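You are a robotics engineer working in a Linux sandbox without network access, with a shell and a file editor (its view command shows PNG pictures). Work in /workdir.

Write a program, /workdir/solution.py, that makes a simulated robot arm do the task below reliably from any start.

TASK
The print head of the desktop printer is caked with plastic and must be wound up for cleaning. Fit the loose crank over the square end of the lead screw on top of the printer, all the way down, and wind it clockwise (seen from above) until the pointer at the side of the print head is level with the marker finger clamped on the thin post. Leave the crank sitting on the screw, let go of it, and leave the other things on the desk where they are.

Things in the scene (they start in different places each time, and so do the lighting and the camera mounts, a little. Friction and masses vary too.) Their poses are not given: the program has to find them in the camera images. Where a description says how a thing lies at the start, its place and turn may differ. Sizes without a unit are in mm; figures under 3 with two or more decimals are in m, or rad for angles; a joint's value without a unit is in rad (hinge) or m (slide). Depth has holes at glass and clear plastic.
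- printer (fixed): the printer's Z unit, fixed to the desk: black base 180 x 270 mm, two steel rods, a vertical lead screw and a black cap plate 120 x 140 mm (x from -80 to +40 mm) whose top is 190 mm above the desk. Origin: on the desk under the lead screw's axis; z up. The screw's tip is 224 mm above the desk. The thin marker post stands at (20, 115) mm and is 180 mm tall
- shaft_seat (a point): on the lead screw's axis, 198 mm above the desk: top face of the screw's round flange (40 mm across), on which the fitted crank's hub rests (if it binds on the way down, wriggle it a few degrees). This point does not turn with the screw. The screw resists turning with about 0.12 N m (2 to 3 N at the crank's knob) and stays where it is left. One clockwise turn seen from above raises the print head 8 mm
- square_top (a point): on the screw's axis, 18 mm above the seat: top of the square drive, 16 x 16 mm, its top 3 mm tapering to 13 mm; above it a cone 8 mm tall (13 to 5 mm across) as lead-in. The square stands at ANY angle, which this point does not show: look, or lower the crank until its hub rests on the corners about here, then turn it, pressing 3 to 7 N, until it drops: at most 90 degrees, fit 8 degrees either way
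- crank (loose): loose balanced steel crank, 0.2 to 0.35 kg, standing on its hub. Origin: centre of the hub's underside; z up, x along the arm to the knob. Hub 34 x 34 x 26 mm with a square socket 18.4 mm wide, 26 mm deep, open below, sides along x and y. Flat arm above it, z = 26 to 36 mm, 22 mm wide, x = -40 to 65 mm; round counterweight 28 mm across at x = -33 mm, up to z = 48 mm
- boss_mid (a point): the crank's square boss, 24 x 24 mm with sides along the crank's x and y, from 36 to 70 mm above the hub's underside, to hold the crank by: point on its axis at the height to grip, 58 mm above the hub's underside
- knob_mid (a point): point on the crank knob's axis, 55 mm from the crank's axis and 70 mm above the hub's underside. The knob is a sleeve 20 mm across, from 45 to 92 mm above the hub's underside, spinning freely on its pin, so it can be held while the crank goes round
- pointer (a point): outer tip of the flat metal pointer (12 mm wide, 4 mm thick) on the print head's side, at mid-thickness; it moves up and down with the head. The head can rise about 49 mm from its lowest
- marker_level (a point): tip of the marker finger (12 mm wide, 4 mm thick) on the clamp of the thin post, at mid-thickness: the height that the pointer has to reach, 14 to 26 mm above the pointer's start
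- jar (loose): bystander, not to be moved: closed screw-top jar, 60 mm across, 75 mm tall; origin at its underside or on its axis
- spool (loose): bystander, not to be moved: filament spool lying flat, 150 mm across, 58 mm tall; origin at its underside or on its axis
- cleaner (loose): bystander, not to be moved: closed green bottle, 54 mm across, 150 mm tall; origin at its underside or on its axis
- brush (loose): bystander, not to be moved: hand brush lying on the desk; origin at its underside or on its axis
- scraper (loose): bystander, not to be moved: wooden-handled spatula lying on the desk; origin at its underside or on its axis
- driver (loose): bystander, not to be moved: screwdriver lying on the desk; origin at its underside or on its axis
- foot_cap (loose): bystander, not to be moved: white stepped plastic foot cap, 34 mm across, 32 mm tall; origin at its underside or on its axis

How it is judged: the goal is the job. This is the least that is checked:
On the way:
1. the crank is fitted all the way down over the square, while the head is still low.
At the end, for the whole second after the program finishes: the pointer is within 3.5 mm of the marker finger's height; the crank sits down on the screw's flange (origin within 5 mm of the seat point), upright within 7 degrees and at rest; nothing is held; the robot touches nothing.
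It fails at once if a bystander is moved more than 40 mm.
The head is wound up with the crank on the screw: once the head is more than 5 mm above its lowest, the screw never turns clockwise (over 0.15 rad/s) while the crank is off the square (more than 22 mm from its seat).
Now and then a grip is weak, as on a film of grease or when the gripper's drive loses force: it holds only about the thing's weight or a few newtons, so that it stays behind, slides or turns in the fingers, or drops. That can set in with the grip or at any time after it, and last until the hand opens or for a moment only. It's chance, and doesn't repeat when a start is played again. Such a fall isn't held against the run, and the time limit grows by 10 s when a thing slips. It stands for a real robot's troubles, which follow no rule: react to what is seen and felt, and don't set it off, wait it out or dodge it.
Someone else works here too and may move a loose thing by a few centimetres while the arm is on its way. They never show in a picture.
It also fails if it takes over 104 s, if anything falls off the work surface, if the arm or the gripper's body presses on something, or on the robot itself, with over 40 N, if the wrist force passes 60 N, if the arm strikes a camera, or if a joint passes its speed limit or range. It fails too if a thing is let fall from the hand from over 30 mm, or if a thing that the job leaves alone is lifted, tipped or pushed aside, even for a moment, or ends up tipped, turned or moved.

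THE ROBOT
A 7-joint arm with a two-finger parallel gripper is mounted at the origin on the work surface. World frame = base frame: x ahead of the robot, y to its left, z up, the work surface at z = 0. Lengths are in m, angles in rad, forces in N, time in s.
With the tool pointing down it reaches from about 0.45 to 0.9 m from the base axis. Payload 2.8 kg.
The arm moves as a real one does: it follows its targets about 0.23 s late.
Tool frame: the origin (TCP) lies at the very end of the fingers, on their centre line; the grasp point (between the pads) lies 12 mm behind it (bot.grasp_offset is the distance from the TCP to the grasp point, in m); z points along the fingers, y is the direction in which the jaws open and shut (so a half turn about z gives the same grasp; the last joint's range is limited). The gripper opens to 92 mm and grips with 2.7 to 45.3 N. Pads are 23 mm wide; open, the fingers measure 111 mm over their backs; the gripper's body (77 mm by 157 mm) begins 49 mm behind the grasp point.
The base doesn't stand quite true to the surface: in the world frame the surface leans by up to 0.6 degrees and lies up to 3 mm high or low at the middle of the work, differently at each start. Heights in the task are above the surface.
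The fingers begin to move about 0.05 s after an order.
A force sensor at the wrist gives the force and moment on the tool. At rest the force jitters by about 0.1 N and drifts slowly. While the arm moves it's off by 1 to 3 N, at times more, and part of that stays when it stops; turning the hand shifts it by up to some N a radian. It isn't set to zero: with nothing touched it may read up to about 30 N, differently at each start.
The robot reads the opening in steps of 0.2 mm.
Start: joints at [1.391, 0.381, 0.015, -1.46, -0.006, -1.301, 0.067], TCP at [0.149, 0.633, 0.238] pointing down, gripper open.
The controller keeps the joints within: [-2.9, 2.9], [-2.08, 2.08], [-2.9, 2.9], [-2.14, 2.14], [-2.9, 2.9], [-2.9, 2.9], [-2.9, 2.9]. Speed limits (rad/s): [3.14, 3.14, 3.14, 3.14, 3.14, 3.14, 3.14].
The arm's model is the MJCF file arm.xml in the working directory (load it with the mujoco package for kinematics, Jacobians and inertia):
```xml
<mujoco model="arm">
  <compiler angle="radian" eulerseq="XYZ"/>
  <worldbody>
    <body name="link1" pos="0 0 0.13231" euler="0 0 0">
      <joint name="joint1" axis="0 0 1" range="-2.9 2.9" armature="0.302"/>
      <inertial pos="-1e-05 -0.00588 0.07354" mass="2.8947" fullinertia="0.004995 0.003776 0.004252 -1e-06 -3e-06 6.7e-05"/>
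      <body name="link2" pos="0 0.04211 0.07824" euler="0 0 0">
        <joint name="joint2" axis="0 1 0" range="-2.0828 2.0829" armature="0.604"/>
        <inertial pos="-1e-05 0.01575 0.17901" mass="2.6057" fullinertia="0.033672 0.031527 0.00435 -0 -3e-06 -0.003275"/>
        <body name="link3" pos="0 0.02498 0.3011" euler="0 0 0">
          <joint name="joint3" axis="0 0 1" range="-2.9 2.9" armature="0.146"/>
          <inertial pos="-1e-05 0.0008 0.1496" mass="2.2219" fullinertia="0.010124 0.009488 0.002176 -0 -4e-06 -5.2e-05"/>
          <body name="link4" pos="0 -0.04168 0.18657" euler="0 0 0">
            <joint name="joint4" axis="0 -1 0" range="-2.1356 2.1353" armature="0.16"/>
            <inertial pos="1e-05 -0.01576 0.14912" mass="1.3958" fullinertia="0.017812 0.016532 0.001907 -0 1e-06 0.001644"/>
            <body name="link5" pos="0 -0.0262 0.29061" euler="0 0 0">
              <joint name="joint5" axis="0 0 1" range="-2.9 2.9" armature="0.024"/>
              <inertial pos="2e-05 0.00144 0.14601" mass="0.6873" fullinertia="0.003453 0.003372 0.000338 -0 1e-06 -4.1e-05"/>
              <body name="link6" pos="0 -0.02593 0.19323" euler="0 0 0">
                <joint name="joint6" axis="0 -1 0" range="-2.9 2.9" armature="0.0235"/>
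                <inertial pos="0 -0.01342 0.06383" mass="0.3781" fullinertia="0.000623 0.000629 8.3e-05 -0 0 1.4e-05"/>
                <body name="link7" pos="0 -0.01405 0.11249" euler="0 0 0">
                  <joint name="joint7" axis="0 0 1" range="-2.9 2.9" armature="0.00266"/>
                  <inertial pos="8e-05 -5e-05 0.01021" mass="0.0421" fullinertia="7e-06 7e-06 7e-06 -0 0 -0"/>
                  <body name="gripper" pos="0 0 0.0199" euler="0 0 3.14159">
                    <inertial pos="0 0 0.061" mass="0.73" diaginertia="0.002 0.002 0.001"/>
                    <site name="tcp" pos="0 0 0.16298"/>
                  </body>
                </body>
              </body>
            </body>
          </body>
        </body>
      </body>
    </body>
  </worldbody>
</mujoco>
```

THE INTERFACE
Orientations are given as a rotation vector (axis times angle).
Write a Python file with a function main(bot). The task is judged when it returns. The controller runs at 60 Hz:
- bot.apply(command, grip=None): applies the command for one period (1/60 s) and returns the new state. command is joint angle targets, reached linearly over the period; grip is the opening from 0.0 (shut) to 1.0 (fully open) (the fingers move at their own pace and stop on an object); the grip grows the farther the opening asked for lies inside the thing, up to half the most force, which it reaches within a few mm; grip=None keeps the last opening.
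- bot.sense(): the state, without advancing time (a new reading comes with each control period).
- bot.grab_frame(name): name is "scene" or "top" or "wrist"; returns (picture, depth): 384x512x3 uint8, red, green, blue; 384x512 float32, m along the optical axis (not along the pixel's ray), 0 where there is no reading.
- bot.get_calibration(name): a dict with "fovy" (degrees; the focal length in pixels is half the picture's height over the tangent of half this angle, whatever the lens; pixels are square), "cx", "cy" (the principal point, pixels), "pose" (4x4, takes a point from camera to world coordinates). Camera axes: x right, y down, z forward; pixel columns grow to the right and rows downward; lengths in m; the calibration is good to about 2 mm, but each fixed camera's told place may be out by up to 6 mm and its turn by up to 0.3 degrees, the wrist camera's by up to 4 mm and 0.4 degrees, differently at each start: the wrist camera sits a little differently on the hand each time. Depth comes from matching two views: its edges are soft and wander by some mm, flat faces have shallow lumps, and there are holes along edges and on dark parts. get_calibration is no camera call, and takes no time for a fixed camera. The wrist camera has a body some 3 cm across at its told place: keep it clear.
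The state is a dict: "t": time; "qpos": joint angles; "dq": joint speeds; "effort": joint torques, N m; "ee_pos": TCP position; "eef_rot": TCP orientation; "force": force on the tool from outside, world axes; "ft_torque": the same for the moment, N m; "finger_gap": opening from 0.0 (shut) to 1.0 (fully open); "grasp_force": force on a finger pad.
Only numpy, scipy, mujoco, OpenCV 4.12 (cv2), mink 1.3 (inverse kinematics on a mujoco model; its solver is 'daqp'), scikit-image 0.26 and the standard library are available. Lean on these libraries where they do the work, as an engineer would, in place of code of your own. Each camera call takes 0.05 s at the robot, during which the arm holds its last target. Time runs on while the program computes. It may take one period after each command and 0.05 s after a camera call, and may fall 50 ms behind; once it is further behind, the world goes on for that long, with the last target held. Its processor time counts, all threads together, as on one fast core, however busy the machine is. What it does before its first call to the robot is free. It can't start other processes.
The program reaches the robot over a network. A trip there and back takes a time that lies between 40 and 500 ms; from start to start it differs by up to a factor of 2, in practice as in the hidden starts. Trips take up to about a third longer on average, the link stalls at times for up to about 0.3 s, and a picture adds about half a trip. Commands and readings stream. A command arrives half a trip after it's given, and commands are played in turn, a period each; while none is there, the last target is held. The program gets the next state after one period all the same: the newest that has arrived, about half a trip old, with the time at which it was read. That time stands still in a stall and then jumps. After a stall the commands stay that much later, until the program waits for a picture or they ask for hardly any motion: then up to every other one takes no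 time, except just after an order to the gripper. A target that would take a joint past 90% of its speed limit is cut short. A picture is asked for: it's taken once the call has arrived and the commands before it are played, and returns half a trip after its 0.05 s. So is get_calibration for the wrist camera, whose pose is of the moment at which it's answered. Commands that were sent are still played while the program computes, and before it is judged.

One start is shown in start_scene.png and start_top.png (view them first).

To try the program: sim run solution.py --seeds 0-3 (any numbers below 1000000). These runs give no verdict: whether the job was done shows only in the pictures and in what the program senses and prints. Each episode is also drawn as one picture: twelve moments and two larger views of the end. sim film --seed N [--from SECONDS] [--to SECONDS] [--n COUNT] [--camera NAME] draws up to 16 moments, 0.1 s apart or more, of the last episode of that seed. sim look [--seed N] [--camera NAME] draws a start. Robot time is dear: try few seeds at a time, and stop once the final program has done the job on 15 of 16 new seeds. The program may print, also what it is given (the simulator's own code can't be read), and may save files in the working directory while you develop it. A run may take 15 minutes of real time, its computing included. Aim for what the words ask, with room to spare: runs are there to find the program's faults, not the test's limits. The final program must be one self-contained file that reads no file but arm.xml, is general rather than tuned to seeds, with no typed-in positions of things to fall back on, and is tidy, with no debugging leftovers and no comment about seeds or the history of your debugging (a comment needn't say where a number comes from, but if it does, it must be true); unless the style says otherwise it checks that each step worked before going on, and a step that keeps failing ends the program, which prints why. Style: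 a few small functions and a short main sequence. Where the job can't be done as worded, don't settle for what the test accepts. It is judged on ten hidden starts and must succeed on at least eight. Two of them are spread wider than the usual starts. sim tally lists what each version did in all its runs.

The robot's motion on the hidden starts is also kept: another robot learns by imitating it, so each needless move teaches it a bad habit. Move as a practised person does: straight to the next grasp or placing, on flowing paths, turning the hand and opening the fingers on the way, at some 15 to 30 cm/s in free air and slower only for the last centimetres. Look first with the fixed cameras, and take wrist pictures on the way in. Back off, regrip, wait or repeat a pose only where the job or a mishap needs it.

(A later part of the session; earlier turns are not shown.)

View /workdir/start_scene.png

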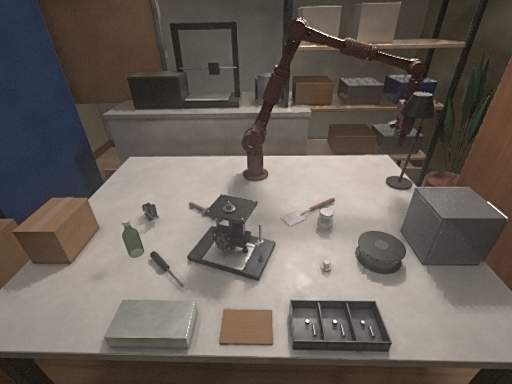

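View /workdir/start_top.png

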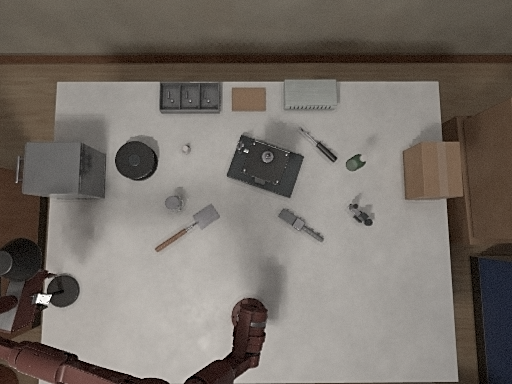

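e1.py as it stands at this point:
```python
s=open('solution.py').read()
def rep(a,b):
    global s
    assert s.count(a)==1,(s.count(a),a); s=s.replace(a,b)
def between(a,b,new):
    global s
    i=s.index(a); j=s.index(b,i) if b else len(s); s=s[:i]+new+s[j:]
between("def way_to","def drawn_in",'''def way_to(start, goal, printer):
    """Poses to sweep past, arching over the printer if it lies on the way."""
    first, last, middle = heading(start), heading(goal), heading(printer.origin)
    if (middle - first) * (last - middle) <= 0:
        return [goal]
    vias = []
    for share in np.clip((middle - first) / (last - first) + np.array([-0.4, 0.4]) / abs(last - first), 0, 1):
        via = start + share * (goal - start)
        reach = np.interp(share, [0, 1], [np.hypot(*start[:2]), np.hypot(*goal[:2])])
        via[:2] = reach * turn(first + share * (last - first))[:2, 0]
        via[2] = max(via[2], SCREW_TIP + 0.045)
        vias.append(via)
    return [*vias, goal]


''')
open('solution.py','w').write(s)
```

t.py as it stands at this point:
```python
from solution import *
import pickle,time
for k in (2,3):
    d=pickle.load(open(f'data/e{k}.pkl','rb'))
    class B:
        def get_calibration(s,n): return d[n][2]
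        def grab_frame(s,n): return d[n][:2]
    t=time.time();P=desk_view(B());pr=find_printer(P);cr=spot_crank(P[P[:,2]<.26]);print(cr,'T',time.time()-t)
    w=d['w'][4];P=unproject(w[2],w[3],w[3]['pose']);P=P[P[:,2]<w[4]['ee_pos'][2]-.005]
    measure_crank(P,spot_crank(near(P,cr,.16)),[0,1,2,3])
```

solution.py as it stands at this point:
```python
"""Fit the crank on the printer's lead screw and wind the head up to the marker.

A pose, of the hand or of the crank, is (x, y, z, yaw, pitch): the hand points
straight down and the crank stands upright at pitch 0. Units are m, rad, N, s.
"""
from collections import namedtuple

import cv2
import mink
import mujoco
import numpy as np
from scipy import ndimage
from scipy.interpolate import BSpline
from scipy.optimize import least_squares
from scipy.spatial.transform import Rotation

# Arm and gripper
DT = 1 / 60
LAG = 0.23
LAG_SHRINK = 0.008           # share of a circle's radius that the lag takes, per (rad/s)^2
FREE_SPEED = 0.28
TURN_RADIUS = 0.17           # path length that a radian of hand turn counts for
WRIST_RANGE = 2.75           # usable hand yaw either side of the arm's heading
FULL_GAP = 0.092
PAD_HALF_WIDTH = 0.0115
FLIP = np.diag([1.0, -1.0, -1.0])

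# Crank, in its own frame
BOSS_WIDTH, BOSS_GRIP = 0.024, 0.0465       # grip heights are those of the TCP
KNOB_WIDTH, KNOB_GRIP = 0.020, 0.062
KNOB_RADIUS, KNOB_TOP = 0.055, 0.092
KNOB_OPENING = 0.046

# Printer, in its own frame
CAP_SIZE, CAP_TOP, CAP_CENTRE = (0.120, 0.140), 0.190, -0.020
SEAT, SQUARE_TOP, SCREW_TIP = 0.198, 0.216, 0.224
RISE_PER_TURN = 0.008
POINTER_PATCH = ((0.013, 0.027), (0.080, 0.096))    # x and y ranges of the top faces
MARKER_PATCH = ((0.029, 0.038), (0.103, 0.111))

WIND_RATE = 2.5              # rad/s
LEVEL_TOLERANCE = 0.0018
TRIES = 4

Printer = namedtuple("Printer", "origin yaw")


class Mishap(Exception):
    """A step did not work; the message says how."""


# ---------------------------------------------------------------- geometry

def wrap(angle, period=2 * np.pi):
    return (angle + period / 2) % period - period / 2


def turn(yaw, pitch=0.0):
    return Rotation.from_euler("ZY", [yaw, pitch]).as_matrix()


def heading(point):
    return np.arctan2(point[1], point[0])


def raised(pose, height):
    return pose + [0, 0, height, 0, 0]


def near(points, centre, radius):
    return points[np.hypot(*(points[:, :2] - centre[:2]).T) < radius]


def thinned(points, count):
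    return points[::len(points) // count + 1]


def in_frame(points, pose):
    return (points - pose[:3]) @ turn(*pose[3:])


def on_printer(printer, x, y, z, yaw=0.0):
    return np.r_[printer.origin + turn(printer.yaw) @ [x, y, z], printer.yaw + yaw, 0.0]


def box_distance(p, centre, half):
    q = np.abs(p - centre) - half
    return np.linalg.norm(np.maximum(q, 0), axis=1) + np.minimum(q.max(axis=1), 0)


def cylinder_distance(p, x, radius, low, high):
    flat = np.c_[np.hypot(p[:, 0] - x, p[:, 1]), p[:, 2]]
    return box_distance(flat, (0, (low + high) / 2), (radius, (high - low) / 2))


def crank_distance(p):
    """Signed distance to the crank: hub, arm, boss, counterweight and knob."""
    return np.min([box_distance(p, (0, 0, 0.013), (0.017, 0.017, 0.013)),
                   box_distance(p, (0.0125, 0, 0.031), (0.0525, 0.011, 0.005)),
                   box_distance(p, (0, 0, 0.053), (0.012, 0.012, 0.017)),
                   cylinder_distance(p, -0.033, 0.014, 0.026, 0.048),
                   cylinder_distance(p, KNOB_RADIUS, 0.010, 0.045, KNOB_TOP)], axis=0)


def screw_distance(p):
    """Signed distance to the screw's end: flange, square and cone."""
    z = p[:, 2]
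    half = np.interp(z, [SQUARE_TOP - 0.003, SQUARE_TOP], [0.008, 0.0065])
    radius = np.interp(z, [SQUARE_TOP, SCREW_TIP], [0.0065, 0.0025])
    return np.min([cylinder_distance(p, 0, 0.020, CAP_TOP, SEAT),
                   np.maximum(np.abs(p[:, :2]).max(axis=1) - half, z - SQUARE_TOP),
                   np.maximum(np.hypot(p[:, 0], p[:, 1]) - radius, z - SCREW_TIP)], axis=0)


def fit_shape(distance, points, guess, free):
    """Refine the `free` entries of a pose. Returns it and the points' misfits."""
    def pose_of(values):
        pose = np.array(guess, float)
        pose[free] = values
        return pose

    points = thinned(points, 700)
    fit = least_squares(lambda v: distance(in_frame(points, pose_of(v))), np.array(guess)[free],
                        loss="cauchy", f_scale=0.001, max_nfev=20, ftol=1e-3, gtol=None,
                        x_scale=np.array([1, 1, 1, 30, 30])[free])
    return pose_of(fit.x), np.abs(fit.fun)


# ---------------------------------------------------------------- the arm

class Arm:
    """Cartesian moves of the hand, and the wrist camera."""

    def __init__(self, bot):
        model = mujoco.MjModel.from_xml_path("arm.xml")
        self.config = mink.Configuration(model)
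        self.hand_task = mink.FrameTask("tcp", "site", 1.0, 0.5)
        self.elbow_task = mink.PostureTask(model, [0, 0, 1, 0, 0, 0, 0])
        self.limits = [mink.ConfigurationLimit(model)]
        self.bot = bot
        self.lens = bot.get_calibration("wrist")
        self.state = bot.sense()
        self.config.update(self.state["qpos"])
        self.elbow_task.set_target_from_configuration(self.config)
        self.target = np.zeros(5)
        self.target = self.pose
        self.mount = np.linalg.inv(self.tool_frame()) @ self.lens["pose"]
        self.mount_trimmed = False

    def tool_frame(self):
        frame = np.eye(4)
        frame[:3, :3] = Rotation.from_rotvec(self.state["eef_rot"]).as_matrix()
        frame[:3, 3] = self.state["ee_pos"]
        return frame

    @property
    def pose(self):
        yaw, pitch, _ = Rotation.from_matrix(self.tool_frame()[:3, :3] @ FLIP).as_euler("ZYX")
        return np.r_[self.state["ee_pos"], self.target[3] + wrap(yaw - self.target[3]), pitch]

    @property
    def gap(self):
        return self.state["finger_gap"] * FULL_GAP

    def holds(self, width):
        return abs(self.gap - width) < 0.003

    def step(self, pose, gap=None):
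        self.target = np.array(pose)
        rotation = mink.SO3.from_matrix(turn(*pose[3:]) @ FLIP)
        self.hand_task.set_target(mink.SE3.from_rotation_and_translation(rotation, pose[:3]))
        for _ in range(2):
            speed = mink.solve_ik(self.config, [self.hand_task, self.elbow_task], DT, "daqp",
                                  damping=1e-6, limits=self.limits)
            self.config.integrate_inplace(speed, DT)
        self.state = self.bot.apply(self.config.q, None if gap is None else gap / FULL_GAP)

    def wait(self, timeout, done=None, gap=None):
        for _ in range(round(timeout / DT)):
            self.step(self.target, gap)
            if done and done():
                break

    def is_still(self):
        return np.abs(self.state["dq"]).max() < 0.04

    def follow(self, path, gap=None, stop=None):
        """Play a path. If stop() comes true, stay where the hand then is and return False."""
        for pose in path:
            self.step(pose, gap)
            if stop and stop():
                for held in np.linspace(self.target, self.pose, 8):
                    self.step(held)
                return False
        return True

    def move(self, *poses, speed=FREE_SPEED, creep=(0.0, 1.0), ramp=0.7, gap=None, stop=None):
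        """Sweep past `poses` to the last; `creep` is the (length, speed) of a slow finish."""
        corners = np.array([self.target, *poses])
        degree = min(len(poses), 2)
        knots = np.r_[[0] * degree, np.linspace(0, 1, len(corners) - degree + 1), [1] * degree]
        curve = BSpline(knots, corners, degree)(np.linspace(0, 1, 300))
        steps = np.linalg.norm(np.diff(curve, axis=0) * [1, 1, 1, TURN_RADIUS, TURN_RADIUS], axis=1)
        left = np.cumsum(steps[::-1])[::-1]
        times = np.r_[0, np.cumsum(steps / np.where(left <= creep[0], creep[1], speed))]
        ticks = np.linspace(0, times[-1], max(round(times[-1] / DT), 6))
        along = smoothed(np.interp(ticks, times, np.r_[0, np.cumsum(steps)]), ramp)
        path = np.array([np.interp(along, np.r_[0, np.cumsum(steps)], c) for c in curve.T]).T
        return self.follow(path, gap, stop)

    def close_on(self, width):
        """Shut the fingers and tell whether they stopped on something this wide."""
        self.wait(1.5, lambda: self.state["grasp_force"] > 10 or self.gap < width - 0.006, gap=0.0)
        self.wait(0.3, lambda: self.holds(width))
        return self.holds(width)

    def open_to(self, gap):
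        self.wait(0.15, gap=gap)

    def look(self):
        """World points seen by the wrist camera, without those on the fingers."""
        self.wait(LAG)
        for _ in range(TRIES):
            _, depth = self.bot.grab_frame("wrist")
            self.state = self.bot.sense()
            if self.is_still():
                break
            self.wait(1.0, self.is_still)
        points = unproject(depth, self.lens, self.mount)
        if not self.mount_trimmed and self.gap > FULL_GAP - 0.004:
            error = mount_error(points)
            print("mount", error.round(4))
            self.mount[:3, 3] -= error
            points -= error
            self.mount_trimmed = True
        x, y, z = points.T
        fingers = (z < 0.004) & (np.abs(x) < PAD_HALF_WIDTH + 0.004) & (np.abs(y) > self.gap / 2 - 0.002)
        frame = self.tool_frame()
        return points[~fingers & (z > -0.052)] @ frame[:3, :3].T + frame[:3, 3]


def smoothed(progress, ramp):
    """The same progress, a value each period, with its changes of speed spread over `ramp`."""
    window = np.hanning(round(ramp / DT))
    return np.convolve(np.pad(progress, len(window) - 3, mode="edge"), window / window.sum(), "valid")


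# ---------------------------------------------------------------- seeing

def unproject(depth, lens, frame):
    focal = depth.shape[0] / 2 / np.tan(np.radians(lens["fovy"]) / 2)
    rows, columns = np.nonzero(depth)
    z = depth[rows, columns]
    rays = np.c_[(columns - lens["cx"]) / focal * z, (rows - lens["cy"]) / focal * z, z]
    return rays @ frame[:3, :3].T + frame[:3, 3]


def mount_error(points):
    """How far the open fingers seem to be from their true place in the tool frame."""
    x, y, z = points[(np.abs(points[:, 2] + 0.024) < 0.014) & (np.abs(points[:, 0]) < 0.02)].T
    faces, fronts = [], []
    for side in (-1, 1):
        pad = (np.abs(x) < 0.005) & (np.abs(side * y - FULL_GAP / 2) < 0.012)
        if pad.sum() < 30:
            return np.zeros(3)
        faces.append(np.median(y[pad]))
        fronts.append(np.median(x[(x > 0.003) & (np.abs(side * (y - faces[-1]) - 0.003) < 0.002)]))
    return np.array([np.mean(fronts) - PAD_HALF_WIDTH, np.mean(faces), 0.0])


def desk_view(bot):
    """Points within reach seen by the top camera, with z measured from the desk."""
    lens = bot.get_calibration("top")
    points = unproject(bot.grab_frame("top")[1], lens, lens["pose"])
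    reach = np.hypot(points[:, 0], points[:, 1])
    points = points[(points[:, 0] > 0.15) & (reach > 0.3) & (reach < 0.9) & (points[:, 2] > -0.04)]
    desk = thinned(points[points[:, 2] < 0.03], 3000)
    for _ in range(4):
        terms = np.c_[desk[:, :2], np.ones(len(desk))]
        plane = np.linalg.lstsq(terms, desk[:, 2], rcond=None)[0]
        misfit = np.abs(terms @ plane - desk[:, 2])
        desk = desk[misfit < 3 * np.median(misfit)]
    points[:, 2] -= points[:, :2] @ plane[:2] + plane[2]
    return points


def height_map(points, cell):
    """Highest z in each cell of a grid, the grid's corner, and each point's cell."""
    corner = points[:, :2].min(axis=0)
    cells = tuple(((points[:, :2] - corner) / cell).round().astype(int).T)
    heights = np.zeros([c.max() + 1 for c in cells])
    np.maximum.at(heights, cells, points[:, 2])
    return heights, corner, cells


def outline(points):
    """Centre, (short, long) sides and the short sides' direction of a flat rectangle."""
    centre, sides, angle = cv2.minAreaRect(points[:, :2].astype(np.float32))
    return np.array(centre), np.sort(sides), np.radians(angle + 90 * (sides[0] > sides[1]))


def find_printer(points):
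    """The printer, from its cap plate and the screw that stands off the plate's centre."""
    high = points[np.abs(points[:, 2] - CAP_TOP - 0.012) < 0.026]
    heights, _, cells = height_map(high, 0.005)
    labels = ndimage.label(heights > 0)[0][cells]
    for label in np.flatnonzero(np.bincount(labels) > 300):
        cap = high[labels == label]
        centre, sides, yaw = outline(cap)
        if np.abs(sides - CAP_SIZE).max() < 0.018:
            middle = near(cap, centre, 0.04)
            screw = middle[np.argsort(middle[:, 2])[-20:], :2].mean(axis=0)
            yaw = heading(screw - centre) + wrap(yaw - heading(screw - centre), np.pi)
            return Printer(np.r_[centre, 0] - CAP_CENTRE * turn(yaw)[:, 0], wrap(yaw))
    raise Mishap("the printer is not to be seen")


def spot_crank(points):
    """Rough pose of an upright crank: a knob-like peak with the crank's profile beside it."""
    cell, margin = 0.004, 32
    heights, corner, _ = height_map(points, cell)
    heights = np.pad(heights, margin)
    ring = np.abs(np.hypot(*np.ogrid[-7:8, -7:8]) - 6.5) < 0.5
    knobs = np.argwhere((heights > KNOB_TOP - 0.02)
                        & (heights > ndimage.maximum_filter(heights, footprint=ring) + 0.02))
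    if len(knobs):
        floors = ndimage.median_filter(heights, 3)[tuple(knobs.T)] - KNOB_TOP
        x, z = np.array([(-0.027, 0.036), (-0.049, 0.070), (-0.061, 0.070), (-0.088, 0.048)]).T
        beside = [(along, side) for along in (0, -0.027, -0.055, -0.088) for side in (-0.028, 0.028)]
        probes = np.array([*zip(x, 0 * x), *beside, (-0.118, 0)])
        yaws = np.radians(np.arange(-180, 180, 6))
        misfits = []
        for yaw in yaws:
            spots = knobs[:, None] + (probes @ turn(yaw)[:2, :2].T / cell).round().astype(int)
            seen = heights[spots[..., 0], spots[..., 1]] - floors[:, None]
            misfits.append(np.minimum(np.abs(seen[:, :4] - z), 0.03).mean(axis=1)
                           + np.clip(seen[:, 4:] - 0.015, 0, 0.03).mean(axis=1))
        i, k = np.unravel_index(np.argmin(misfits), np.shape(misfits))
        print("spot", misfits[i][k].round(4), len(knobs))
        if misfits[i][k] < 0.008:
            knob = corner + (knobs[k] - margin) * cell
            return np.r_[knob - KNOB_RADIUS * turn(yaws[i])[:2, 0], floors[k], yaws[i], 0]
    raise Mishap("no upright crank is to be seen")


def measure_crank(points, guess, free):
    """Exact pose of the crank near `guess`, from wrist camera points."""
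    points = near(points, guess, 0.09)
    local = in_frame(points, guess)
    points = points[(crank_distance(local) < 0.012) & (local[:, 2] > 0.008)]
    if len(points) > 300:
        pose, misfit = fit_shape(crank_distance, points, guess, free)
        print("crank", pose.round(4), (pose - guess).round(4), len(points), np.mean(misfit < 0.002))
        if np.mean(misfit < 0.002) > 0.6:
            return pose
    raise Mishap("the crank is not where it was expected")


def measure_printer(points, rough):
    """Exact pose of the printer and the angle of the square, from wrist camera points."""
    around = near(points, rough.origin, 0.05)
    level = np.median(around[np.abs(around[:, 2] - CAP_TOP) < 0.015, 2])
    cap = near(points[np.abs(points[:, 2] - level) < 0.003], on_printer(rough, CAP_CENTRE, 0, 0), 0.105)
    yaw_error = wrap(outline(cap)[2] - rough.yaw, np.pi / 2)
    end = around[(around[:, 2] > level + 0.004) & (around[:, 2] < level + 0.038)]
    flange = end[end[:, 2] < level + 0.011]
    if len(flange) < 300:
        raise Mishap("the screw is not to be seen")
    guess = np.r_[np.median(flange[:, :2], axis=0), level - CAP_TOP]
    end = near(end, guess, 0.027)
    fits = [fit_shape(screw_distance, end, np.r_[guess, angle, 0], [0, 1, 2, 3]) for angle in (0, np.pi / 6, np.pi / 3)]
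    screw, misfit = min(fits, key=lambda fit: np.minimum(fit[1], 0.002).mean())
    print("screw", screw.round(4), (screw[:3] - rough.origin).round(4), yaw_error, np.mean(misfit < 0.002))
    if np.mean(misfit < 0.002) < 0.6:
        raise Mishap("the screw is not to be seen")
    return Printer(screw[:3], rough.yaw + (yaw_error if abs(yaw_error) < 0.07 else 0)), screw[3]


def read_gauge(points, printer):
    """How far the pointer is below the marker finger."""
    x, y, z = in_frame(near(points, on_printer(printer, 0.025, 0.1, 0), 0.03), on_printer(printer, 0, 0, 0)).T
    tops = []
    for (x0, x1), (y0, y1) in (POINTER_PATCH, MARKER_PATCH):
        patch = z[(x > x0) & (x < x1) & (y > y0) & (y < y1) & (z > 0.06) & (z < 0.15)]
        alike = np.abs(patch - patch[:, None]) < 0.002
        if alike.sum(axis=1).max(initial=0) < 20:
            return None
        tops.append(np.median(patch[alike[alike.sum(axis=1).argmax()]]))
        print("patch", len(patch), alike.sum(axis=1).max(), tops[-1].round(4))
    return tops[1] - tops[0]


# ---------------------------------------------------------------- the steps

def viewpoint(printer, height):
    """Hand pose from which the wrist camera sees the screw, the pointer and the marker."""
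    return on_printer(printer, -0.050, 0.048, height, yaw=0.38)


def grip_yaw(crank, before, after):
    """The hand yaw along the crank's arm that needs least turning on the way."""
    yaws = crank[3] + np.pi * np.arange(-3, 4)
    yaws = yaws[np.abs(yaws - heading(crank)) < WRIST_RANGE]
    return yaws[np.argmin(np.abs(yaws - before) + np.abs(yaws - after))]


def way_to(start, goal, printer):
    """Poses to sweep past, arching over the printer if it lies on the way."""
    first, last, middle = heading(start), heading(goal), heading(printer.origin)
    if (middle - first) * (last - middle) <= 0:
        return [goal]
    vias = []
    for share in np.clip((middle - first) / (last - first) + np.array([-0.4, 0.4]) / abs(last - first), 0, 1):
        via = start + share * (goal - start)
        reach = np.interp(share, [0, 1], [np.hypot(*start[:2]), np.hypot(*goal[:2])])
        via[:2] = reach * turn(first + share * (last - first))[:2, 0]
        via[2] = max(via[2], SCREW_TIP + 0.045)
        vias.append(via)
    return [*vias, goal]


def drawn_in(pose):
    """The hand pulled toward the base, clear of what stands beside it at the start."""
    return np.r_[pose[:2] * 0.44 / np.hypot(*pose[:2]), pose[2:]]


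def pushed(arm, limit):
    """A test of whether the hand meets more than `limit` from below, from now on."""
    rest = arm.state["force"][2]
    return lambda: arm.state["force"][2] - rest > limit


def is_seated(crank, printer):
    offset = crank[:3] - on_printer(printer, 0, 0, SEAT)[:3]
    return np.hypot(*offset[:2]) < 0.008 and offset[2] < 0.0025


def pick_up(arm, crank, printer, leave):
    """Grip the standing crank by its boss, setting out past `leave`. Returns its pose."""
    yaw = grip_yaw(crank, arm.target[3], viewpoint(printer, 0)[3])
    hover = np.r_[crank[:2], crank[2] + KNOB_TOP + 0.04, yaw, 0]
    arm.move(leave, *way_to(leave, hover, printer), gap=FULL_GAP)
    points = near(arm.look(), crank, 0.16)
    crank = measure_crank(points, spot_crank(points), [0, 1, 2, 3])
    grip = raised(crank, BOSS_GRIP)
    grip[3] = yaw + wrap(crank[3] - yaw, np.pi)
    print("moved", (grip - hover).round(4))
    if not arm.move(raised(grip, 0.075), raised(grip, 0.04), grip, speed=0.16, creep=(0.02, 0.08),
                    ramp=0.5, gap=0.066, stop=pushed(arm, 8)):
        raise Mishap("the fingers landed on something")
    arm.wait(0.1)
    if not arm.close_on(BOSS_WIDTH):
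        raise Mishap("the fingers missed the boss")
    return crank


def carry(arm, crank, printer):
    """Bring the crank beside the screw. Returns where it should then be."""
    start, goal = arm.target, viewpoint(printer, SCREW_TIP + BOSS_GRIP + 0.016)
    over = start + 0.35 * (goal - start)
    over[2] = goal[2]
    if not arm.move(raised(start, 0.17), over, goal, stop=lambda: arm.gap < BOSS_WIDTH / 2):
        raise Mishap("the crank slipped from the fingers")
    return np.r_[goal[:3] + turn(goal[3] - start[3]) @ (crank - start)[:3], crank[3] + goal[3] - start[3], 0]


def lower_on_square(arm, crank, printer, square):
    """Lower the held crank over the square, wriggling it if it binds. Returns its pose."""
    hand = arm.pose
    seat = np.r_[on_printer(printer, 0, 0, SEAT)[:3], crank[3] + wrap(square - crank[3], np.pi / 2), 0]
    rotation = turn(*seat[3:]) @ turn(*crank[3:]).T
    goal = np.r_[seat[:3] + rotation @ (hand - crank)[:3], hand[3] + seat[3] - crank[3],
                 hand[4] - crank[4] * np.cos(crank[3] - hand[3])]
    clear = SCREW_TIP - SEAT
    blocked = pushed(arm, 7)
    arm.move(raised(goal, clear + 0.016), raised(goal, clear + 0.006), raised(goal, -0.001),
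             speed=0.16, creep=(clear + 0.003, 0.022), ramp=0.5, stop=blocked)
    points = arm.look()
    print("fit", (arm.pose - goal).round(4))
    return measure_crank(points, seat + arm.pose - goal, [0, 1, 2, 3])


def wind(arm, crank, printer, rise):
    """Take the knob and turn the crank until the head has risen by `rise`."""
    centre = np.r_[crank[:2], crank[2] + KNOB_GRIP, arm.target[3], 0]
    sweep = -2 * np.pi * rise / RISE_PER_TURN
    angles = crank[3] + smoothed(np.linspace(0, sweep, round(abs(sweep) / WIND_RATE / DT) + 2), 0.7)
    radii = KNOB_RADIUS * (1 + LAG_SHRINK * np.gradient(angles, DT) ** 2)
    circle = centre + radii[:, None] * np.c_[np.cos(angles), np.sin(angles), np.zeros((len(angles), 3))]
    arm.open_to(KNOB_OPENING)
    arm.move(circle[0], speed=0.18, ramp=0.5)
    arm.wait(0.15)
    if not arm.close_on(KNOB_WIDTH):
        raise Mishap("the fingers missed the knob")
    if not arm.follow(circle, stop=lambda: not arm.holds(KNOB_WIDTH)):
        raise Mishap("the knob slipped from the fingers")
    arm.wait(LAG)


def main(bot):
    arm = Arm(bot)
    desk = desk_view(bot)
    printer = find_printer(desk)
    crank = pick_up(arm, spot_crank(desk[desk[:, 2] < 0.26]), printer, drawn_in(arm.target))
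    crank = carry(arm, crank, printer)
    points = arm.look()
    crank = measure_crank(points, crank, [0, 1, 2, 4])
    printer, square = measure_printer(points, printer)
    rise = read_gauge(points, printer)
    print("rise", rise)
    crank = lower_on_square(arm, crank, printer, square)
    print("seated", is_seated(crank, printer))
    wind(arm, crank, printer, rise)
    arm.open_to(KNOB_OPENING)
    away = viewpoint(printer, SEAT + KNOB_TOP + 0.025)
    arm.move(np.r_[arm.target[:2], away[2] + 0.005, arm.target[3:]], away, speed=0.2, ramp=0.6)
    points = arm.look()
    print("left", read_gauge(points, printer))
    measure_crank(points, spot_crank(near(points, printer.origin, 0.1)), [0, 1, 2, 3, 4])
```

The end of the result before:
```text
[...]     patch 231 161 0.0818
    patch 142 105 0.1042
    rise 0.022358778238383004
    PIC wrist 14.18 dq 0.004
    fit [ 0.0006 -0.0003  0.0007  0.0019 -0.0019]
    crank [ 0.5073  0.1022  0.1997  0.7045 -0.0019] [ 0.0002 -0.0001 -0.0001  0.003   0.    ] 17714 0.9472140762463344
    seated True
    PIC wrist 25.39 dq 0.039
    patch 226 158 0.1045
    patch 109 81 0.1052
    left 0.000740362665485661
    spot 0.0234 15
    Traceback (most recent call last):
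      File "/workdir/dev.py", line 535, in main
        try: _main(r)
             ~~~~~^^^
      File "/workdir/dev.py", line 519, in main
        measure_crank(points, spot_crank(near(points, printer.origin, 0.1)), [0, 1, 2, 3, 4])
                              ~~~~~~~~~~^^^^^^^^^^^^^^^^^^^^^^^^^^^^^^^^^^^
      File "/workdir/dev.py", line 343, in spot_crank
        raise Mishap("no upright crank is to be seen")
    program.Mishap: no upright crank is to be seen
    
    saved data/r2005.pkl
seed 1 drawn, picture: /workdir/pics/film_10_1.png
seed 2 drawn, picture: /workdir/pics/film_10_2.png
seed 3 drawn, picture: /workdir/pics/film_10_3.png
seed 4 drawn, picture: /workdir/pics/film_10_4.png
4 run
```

```bash
cd /workdir; cat > fr.py <<'E'
import sys,pickle,cv2,numpy as np
rows=[]
for k in sys.argv[1:]:
    d=pickle.load(open(f'data/r{k}.pkl','rb'))
    I=[f[1][...,::-1] for f in d['frames'] if f[0]=='wrist']
    for i in range(0,len(I),5): r=I[i:i+5]; rows.append(np.hstack(r+[I[0]*0]*(5-len(r))))
cv2.imwrite('v.png',cv2.resize(np.vstack(rows),None,fx=.75,fy=.75,interpolation=cv2.INTER_AREA))
E
python fr.py 2005 1254 6674
cat > t.py <<'E'
from solution import *
import pickle
o=[]
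for k in (9355,5895,6674,1254,2005):
    d=pickle.load(open(f'data/r{k}.pkl','rb'))
    class B:
        def get_calibration(s,n): return d['cal'][n]
        def grab_frame(s,n): return d['frames'][0][1:3]
    P=desk_view(B());cr=spot_crank(P[P[:,2]<.26]);print(cr)
    h,_,_=height_map(P[(abs(P[:,:2]-cr[:2])<.1).all(1)],.004)
    o.append(cv2.resize(cv2.applyColorMap((np.clip(h/.1,0,1)*255).astype(np.uint8),cv2.COLORMAP_TURBO),(380,380),interpolation=0))
cv2.imwrite('v2.png',np.hstack(o))
E
python t.py
```

View /workdir/v.png

View /workdir/v2.png

```text
spot 0.0033 55
[ 0.50250589  0.23426353 -0.00387986  1.04719755  0.        ]
spot 0.0032 65
[ 0.43441295 -0.45212325 -0.00501259  0.52359878  0.        ]
spot 0.0055 59
[ 0.35575673  0.37026975 -0.00601197 -0.41887902  0.        ]
spot 0.0014 67
[ 4.42506301e-01  3.37200855e-01 -2.09012847e-03 -2.51327412e+00
  0.00000000e+00]
spot 0.0077 52
[ 0.54251386 -0.33212037 -0.00650483  1.04719755  0.        ]
```

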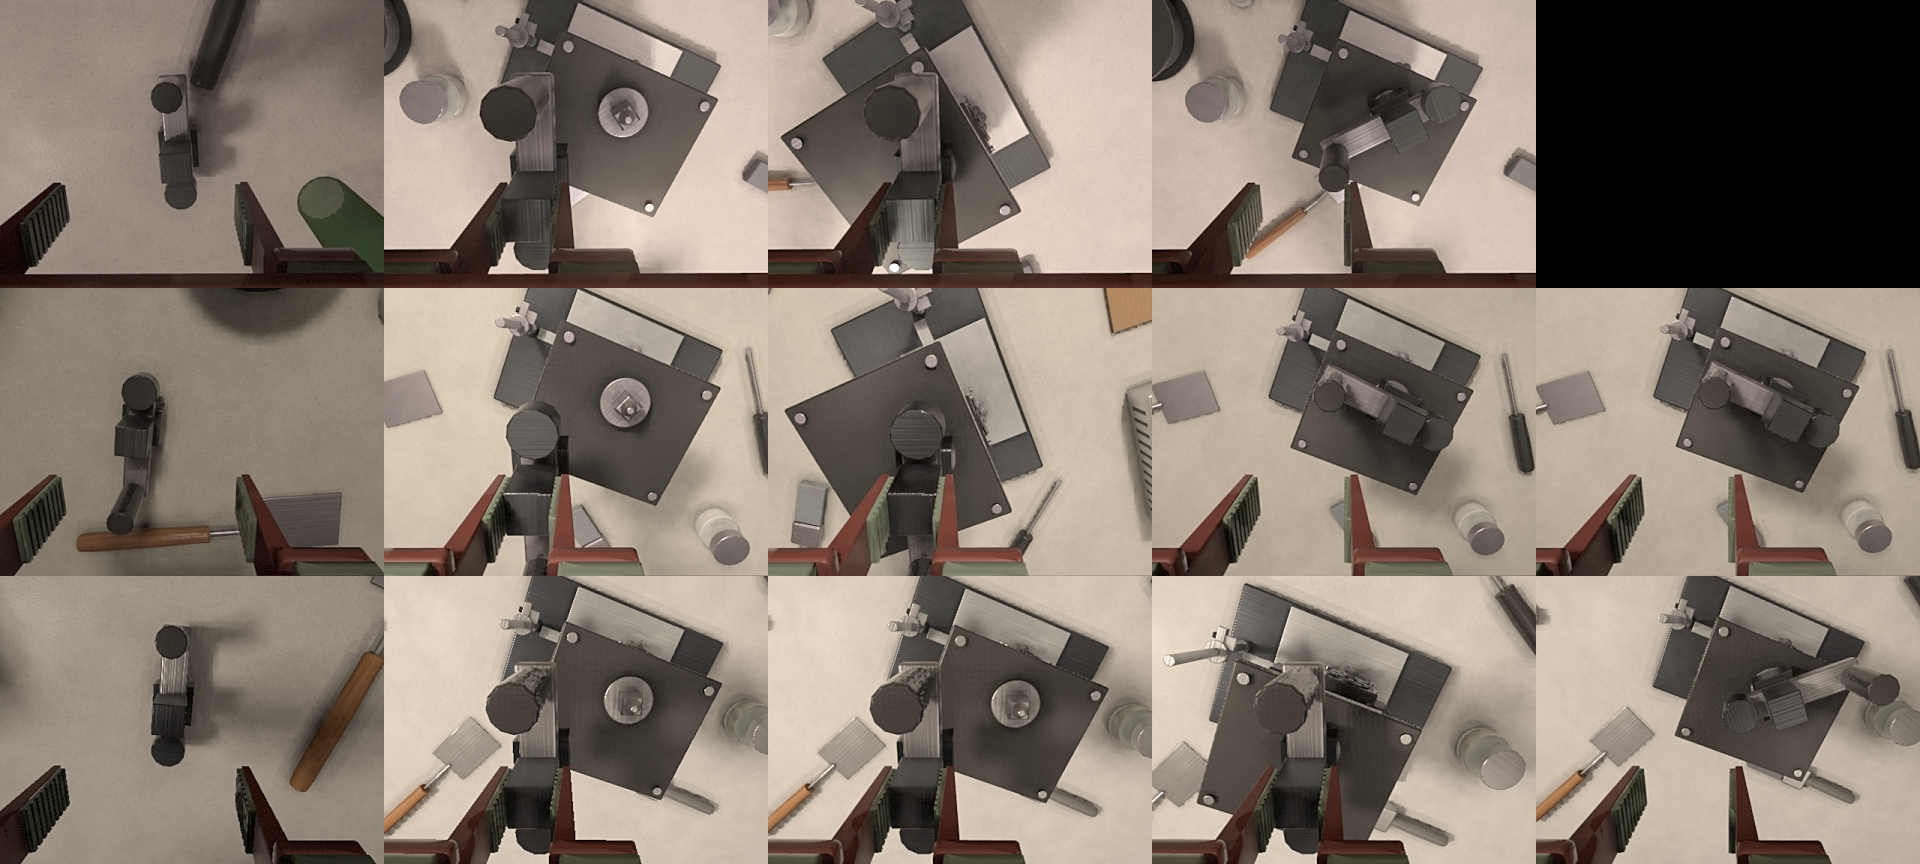

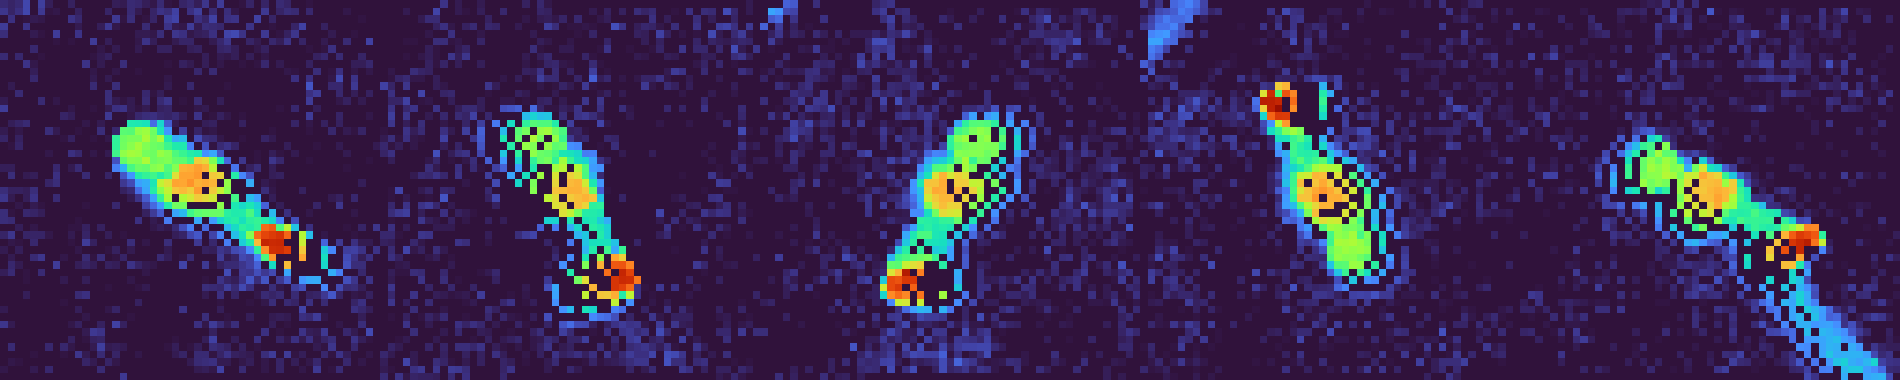

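```bash
cd /workdir; cat ed.py > e1.py; cat >> e1.py <<'E'
between("    def follow","    def move",'''    def follow(self, path, gap=None, stop=None):
        """Play a path to its end, or break off and return False once stop() is true."""
        for pose in path:
            self.step(pose, gap)
            if stop and stop():
                return False
        return True

    def give_way(self):
        """Take the target back up to the height at which the hand met something."""
        self.follow(np.linspace(self.target, raised(self.target, self.pose[2] - self.target[2]), 6))

''')
rep("""    heights = np.pad(heights, margin)
    ring = np.abs(np.hypot(*np.ogrid[-7:8, -7:8]) - 6.5) < 0.5
    knobs = np.argwhere((heights > KNOB_TOP - 0.02)
                        & (heights > ndimage.maximum_filter(heights, footprint=ring) + 0.02))
    if len(knobs):
        floors = ndimage.median_filter(heights, 3)[tuple(knobs.T)] - KNOB_TOP
        x, z = np.array([(-0.027, 0.036), (-0.049, 0.070), (-0.061, 0.070), (-0.088, 0.048)]).T
""","""    heights = ndimage.median_filter(ndimage.grey_closing(np.pad(heights, margin), 2), 3)
    ring = np.zeros((15, 15), bool)
    ring[::14, 7] = ring[7, ::14] = ring[2::10, 2::10] = True
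    knobs = np.argwhere((heights > KNOB_TOP - 0.025)
                        & (heights > ndimage.rank_filter(heights, -2, footprint=ring) + 0.03))
    if len(knobs):
        x, z = np.array([(0, KNOB_TOP), (-0.027, 0.036), (-0.050, 0.070), (-0.060, 0.070), (-0.088, 0.048)]).T
""")
between("        misfits = []","def measure_printer",'''        misfits, floors = [], []
        for yaw in yaws:
            spots = knobs[:, None] + (probes @ turn(yaw)[:2, :2].T / cell).round().astype(int)
            tops, sides = np.split(heights[spots[..., 0], spots[..., 1]], [len(x)], axis=1)
            floor = np.median(tops - z, axis=1, keepdims=True)
            misfits.append(np.minimum(np.abs(tops - z - floor), 0.03).mean(axis=1)
                           + np.clip(sides - floor - 0.02, 0, 0.03).mean(axis=1) + (floor[:, 0] < -0.015))
            floors.append(floor[:, 0])
        i, k = np.unravel_index(np.argmin(misfits), np.shape(misfits))
        print("spot", misfits[i][k].round(4), len(knobs))
        if misfits[i][k] < 0.006:
            knob = corner + (knobs[k] - margin) * cell
            return np.r_[knob - KNOB_RADIUS * turn(yaws[i])[:2, 0], floors[i][k], yaws[i], 0]
    raise Mishap("no upright crank is to be seen")


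def measure_crank(points, guesses, free):
    """Exact pose of the crank in wrist camera points, starting from the best of `guesses`."""
    points = near(points, guesses[0], 0.09)
    points = points[points[:, 2] > min(guess[2] for guess in guesses) + 0.008]
    sample = thinned(points, 800)
    guess = max(guesses, key=lambda g: np.sum(np.abs(crank_distance(in_frame(sample, g))) < 0.003))
    points = points[(crank_distance(in_frame(points, guess)) < 0.012) & (points[:, 2] > guess[2] + 0.008)]
    if len(points) > 1500:
        pose, misfit = fit_shape(crank_distance, points, guess, free)
        print("crank", pose.round(4), (pose - guesses[0]).round(4), len(points), np.mean(misfit < 0.002))
        if np.mean(misfit < 0.002) > 0.7:
            return pose
    raise Mishap("the crank is not where it was expected")


def measure_held_crank(points, expected):
    """Exact pose of the crank in the fingers, in which it may have slid up or down."""
    slides = sorted(np.arange(-0.024, 0.022, 0.004), key=abs)
    return measure_crank(points, [raised(expected, slide) for slide in slides], [0, 1, 2, 3, 4])


''')
rep("-0.050, 0.048, height","-0.044, 0.050, height")
between("def pushed",None,'''def pushed(arm, limit):
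    """A test of whether the hand meets more than `limit` from below, from now on."""
    rest = arm.state["force"][2]
    return lambda: arm.state["force"][2] - rest > limit


def is_seated(crank, printer):
    offset = crank[:3] - on_printer(printer, 0, 0, SEAT)[:3]
    return np.hypot(*offset[:2]) < 0.008 and offset[2] < 0.003


def pick_up(arm, crank, printer):
    """Grip the standing crank by its boss. Returns its pose."""
    yaw = grip_yaw(crank, arm.target[3], viewpoint(printer, 0)[3])
    hover = np.r_[crank[:2], crank[2] + KNOB_TOP + 0.04, yaw, 0]
    if arm.has_moved:
        leave = np.r_[(arm.target[:2] + hover[:2]) / 2, max(arm.target[2], hover[2]), arm.target[3:]]
    else:
        leave = drawn_in(arm.target)
    arm.move(leave, *way_to(leave, hover, printer), gap=FULL_GAP)
    points = near(arm.look(), crank, 0.16)
    crank = measure_crank(points, [spot_crank(points)], [0, 1, 2, 3])
    grip = raised(crank, BOSS_GRIP)
    grip[3] = yaw + wrap(crank[3] - yaw, np.pi)
    print("moved", (grip - hover).round(4))
    if not arm.move(raised(grip, 0.075), raised(grip, 0.04), grip, speed=0.16, creep=(0.02, 0.08),
                    ramp=0.5, gap=BOSS_OPENING, stop=pushed(arm, 8)):
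        arm.give_way()
        raise Mishap("the fingers landed on something")
    arm.wait(0.1)
    if not arm.close_on(BOSS_WIDTH):
        arm.open_to(BOSS_OPENING)
        raise Mishap("the fingers missed the boss")
    return crank


def carry(arm, crank, printer):
    """Bring the crank beside the screw. Returns where it should then be."""
    start, goal = arm.target, viewpoint(printer, SCREW_TIP + BOSS_GRIP + 0.016)
    lifted = np.r_[start[:2], max(0.21, start[2] + 0.06), start[3:]]
    over = start + 0.35 * (goal - start)
    over[2] = max(goal[2], lifted[2])
    if not arm.move(lifted, over, goal, stop=arm.is_empty):
        raise Mishap("the crank slipped from the fingers")
    return np.r_[goal[:3] + turn(goal[3] - start[3]) @ (crank - start)[:3], crank[3] + goal[3] - start[3], 0]


def wriggle(arm, swing, blocked):
    """Turn the hand to and fro until the crank no longer binds."""
    for side in (1, -2, 1):
        if not arm.move(arm.target + [0, 0, 0, side * swing, 0], speed=0.06, ramp=0.2, stop=lambda: not blocked()):
            arm.move(np.r_[arm.target[:3], arm.pose[3], arm.target[4]], ramp=0.2)
            return


def lower_on_square(arm, crank, printer, square):
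    """Lower the held crank over the square, wriggling it if it binds. Returns its pose."""
    hand = arm.pose
    seat = np.r_[on_printer(printer, 0, 0, SEAT)[:3], crank[3] + wrap(square - crank[3], np.pi / 2), 0]
    rotation = turn(*seat[3:]) @ turn(*crank[3:]).T
    goal = np.r_[seat[:3] + rotation @ (hand - crank)[:3], hand[3] + seat[3] - crank[3],
                 hand[4] - crank[4] * np.cos(crank[3] - hand[3])]
    clear = SCREW_TIP - SEAT
    blocked, touching = pushed(arm, 7), pushed(arm, 4)
    down = arm.move(raised(goal, clear + 0.016), raised(goal, clear + 0.006), raised(goal, -0.001),
                    speed=0.16, creep=(clear + 0.003, 0.022), ramp=0.5,
                    stop=lambda: arm.target[2] < goal[2] + clear and blocked())
    for swing in (0.15, 0.8, 0.8):
        if down:
            break
        arm.give_way()
        if arm.target[2] < goal[2] + 0.002:
            break
        arm.wait(0.4)
        wriggle(arm, swing, touching)
        down = arm.move(np.r_[goal[:2], goal[2] - 0.001, arm.target[3:]], speed=0.015, ramp=0.3, stop=blocked)
        if not down:
            arm.give_way()
    points = arm.look()
    print("fit", (arm.pose - goal).round(4))
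    crank = measure_held_crank(points, seat + arm.pose - goal)
    if not is_seated(crank, printer):
        if crank[2] < seat[2] + clear - 0.004:
            arm.open_to(BOSS_OPENING)
        raise Mishap("the crank did not go all the way down")
    return crank


def put_back(arm, grip):
    """Stand the held crank where it was picked up."""
    height = max(arm.target[2] + 0.05, SCREW_TIP + BOSS_GRIP + 0.04)
    arm.move(np.r_[arm.target[:2], height, arm.target[3:]], np.r_[grip[:2], height, grip[3:]],
             raised(grip, 0.08), raised(grip, 0.04))
    arm.wait(0.4)
    if not arm.move(raised(grip, -0.02), speed=0.025, stop=pushed(arm, 5)):
        arm.give_way()
    arm.open_to(BOSS_OPENING)


def search(arm, crank):
    """Find the crank again, with the hand open and lifted clear of it."""
    clear = max(arm.target[2], crank[2] + KNOB_TOP + 0.04)
    for height in (clear, SEAT + KNOB_TOP + 0.08):
        arm.move(np.r_[arm.target[:2], max(height, clear), arm.target[3], 0], speed=0.2, gap=FULL_GAP)
        for view in (arm.look, lambda: desk_view(arm.bot, "top"), lambda: desk_view(arm.bot, "scene")):
            points = view()
            with suppress(Mishap):
                return spot_crank(points[points[:, 2] < SEAT + KNOB_TOP + 0.03])
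    raise Mishap("the crank is no longer to be found standing upright")


def fit_crank(arm, crank, printer):
    """Get the crank seated on the screw. Returns its pose, the printer's and the rise to go."""
    for _ in range(TRIES):
        try:
            crank = pick_up(arm, crank, printer)
            grip = arm.target
            held = carry(arm, crank, printer)
            points = arm.look()
            printer, square = measure_printer(points, printer)
            held = lower_on_square(arm, measure_held_crank(points, held), printer, square)
            return held, printer, read_gauge(points, printer)
        except Mishap as mishap:
            print("mishap:", mishap)
            if arm.is_gripping():
                put_back(arm, grip)
            crank = search(arm, crank)
            if is_seated(crank, printer):
                return crank, printer, None
    raise Mishap("the crank could not be fitted")


def wind(arm, crank, rise):
    """Take the knob and turn the crank until the head has risen by `rise`."""
    centre = np.r_[crank[:2], crank[2] + KNOB_GRIP, arm.target[3], 0]
    sweep = -2 * np.pi * rise / RISE_PER_TURN
    angles = crank[3] + smoothed(np.linspace(0, sweep, round(abs(sweep) / WIND_RATE / DT) + 2), 0.7)
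    radii = KNOB_RADIUS * (1 + LAG_SHRINK * np.gradient(angles, DT) ** 2)
    circle = centre + radii[:, None] * np.c_[np.cos(angles), np.sin(angles), np.zeros((len(angles), 3))]
    from_above = [raised(circle[0], 0.055), raised(circle[0], 0.035)] if arm.target[2] > centre[2] + 0.03 else []
    arm.open_to(KNOB_OPENING)
    arm.move(*from_above, circle[0], speed=0.18, ramp=0.5)
    arm.wait(0.15)
    if not arm.close_on(KNOB_WIDTH):
        raise Mishap("the fingers missed the knob")
    rest = arm.state["force"]
    if not arm.follow(circle, stop=lambda: not arm.holds(KNOB_WIDTH) or np.linalg.norm(arm.state["force"] - rest) > 25):
        raise Mishap("the knob slipped in the fingers")
    arm.wait(LAG)


def step_back(arm, printer):
    """Let go, withdraw and look. Returns the crank's pose and the rise still to go."""
    away = viewpoint(printer, SEAT + KNOB_TOP + 0.028)
    arm.open_to(KNOB_OPENING)
    arm.move(np.r_[arm.target[:2], away[2] + 0.005, arm.target[3:]], away, speed=0.2, ramp=0.6)
    points = arm.look()
    guesses = [on_printer(printer, 0, 0, SEAT, yaw) for yaw in np.radians(np.arange(0, 360, 8))]
    crank = measure_crank(points, guesses, [0, 1, 2, 3])
    if not is_seated(crank, printer):
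        raise Mishap("the crank has come off its seat")
    return crank, read_gauge(points, printer._replace(origin=crank[:3] - [0, 0, SEAT]))


def wind_to_marker(arm, crank, printer, rise):
    """Wind until the pointer is seen level with the marker, and let go."""
    for _ in range(TRIES + 1):
        print("rise", rise)
        if rise is not None:
            try:
                wind(arm, crank, rise)
            except Mishap as mishap:
                print("mishap:", mishap)
        crank, rise = step_back(arm, printer)
        if rise is not None and abs(rise) < LEVEL_TOLERANCE:
            return rise
    raise Mishap("the pointer was not seen to come level with the marker")


def main(bot):
    arm = Arm(bot)
    try:
        desk = desk_view(bot, "top")
        printer = find_printer(desk)
        crank = spot_crank(desk[desk[:, 2] < CAP_TOP + 0.02])
        crank, printer, rise = fit_crank(arm, crank, printer)
        rest = wind_to_marker(arm, crank, printer, rise)
        print(f"done: the crank is seated, the pointer is {-1000 * rest:+.1f} mm from the marker")
    except Mishap as mishap:
        print("stopped:", mishap)
''')
rep('''def desk_view(bot):
    """Points within reach seen by the top camera, with z measured from the desk."""
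    lens = bot.get_calibration("top")
    points = unproject(bot.grab_frame("top")[1], lens, lens["pose"])''','''def desk_view(bot, camera):
    """Points within reach seen by a fixed camera, with z measured from the desk."""
    lens = bot.get_calibration(camera)
    points = unproject(bot.grab_frame(camera)[1], lens, lens["pose"])''')
rep("from collections import namedtuple\n","from collections import namedtuple\nfrom contextlib import suppress\n")
rep("KNOB_OPENING = 0.046\n","BOSS_OPENING, KNOB_OPENING = 0.066, 0.046\n")
rep("        self.mount_trimmed = False\n","        self.mount_trimmed = False\n        self.has_moved = False\n        self.closed = False\n")
rep("""        self.target = np.array(pose)
""","""        self.target = np.array(pose)
        self.has_moved = True
        if gap is not None:
            self.closed = gap == 0
""")
rep("""    def step(self""","""    def is_empty(self):
        return self.gap < 0.008

    def is_gripping(self):
        return self.closed and not self.is_empty()

    def step(self""")
rep("LEVEL_TOLERANCE = 0.0018","LEVEL_TOLERANCE = 0.002")
open('solution.py','w').write(s)
E
python e1.py
cat > t.py <<'E'
from solution import *
import pickle,sys,glob
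for k in sorted(glob.glob('data/r*.pkl')):
    d=pickle.load(open(k,'rb'))
    class B:
        def get_calibration(s,n): return d['cal'][n]
        def grab_frame(s,n): return d['frames'][0][1:3]
    P=desk_view(B(),'top');P=P[P[:,2]<.21];cr=spot_crank(P);print(k,cr.round(3))
    try: print('FALSE',spot_crank(P[np.hypot(*(P[:,:2]-cr[:2]).T)>.08]))
    except Mishap: pass
    s=d['s0'];T=np.eye(4);T[:3,:3]=Rotation.from_rotvec(s['eef_rot']).as_matrix();T[:3,3]=s['ee_pos'];M=np.linalg.inv(T)@d['cal']['wrist']['pose'];print(M[:3,2:].T.round(4).ravel())
for k in (2,3):
    d=pickle.load(open(f'data/e{k}.pkl','rb'))
    class B:
        def get_calibration(s,n): return d[n][2]
        def grab_frame(s,n): return d[n][:2]
    P=desk_view(B(),'scene')
    try: print(spot_crank(P[P[:,2]<.32]))
    except Mishap: pass
E
python t.py
```

```text
spot 0.0007 89
data/r1254.pkl [ 4.430e-01  3.370e-01 -2.000e-03 -2.513e+00  0.000e+00]
spot 0.0162 67
[-3.023e-01 -2.000e-04  9.532e-01  7.910e-02  2.390e-02 -1.452e-01]
spot 0.0035 92
data/r2005.pkl [ 0.547 -0.336 -0.008  1.047  0.   ]
spot 0.014 80
[-0.3023 -0.      0.9532  0.0791  0.024  -0.1453]
spot 0.0013 79
data/r5895.pkl [ 0.434 -0.452 -0.003  0.524  0.   ]
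spot 0.0147 63
[-3.023e-01 -1.000e-04  9.532e-01  7.910e-02  2.400e-02 -1.453e-01]
spot 0.0021 93
data/r6674.pkl [ 0.358  0.371 -0.002 -0.524  0.   ]
spot 0.0157 75
[-3.023e-01 -2.000e-04  9.532e-01  7.910e-02  2.390e-02 -1.452e-01]
spot 0.0014 92
data/r9355.pkl [ 0.498  0.233 -0.003  0.942  0.   ]
spot 0.0147 73
[-3.023e-01 -2.000e-04  9.532e-01  7.910e-02  2.390e-02 -1.453e-01]
spot 0.0008 175
[ 0.49328955  0.23641204 -0.00276609  0.83775804  0.        ]
spot 0.0148 211
```

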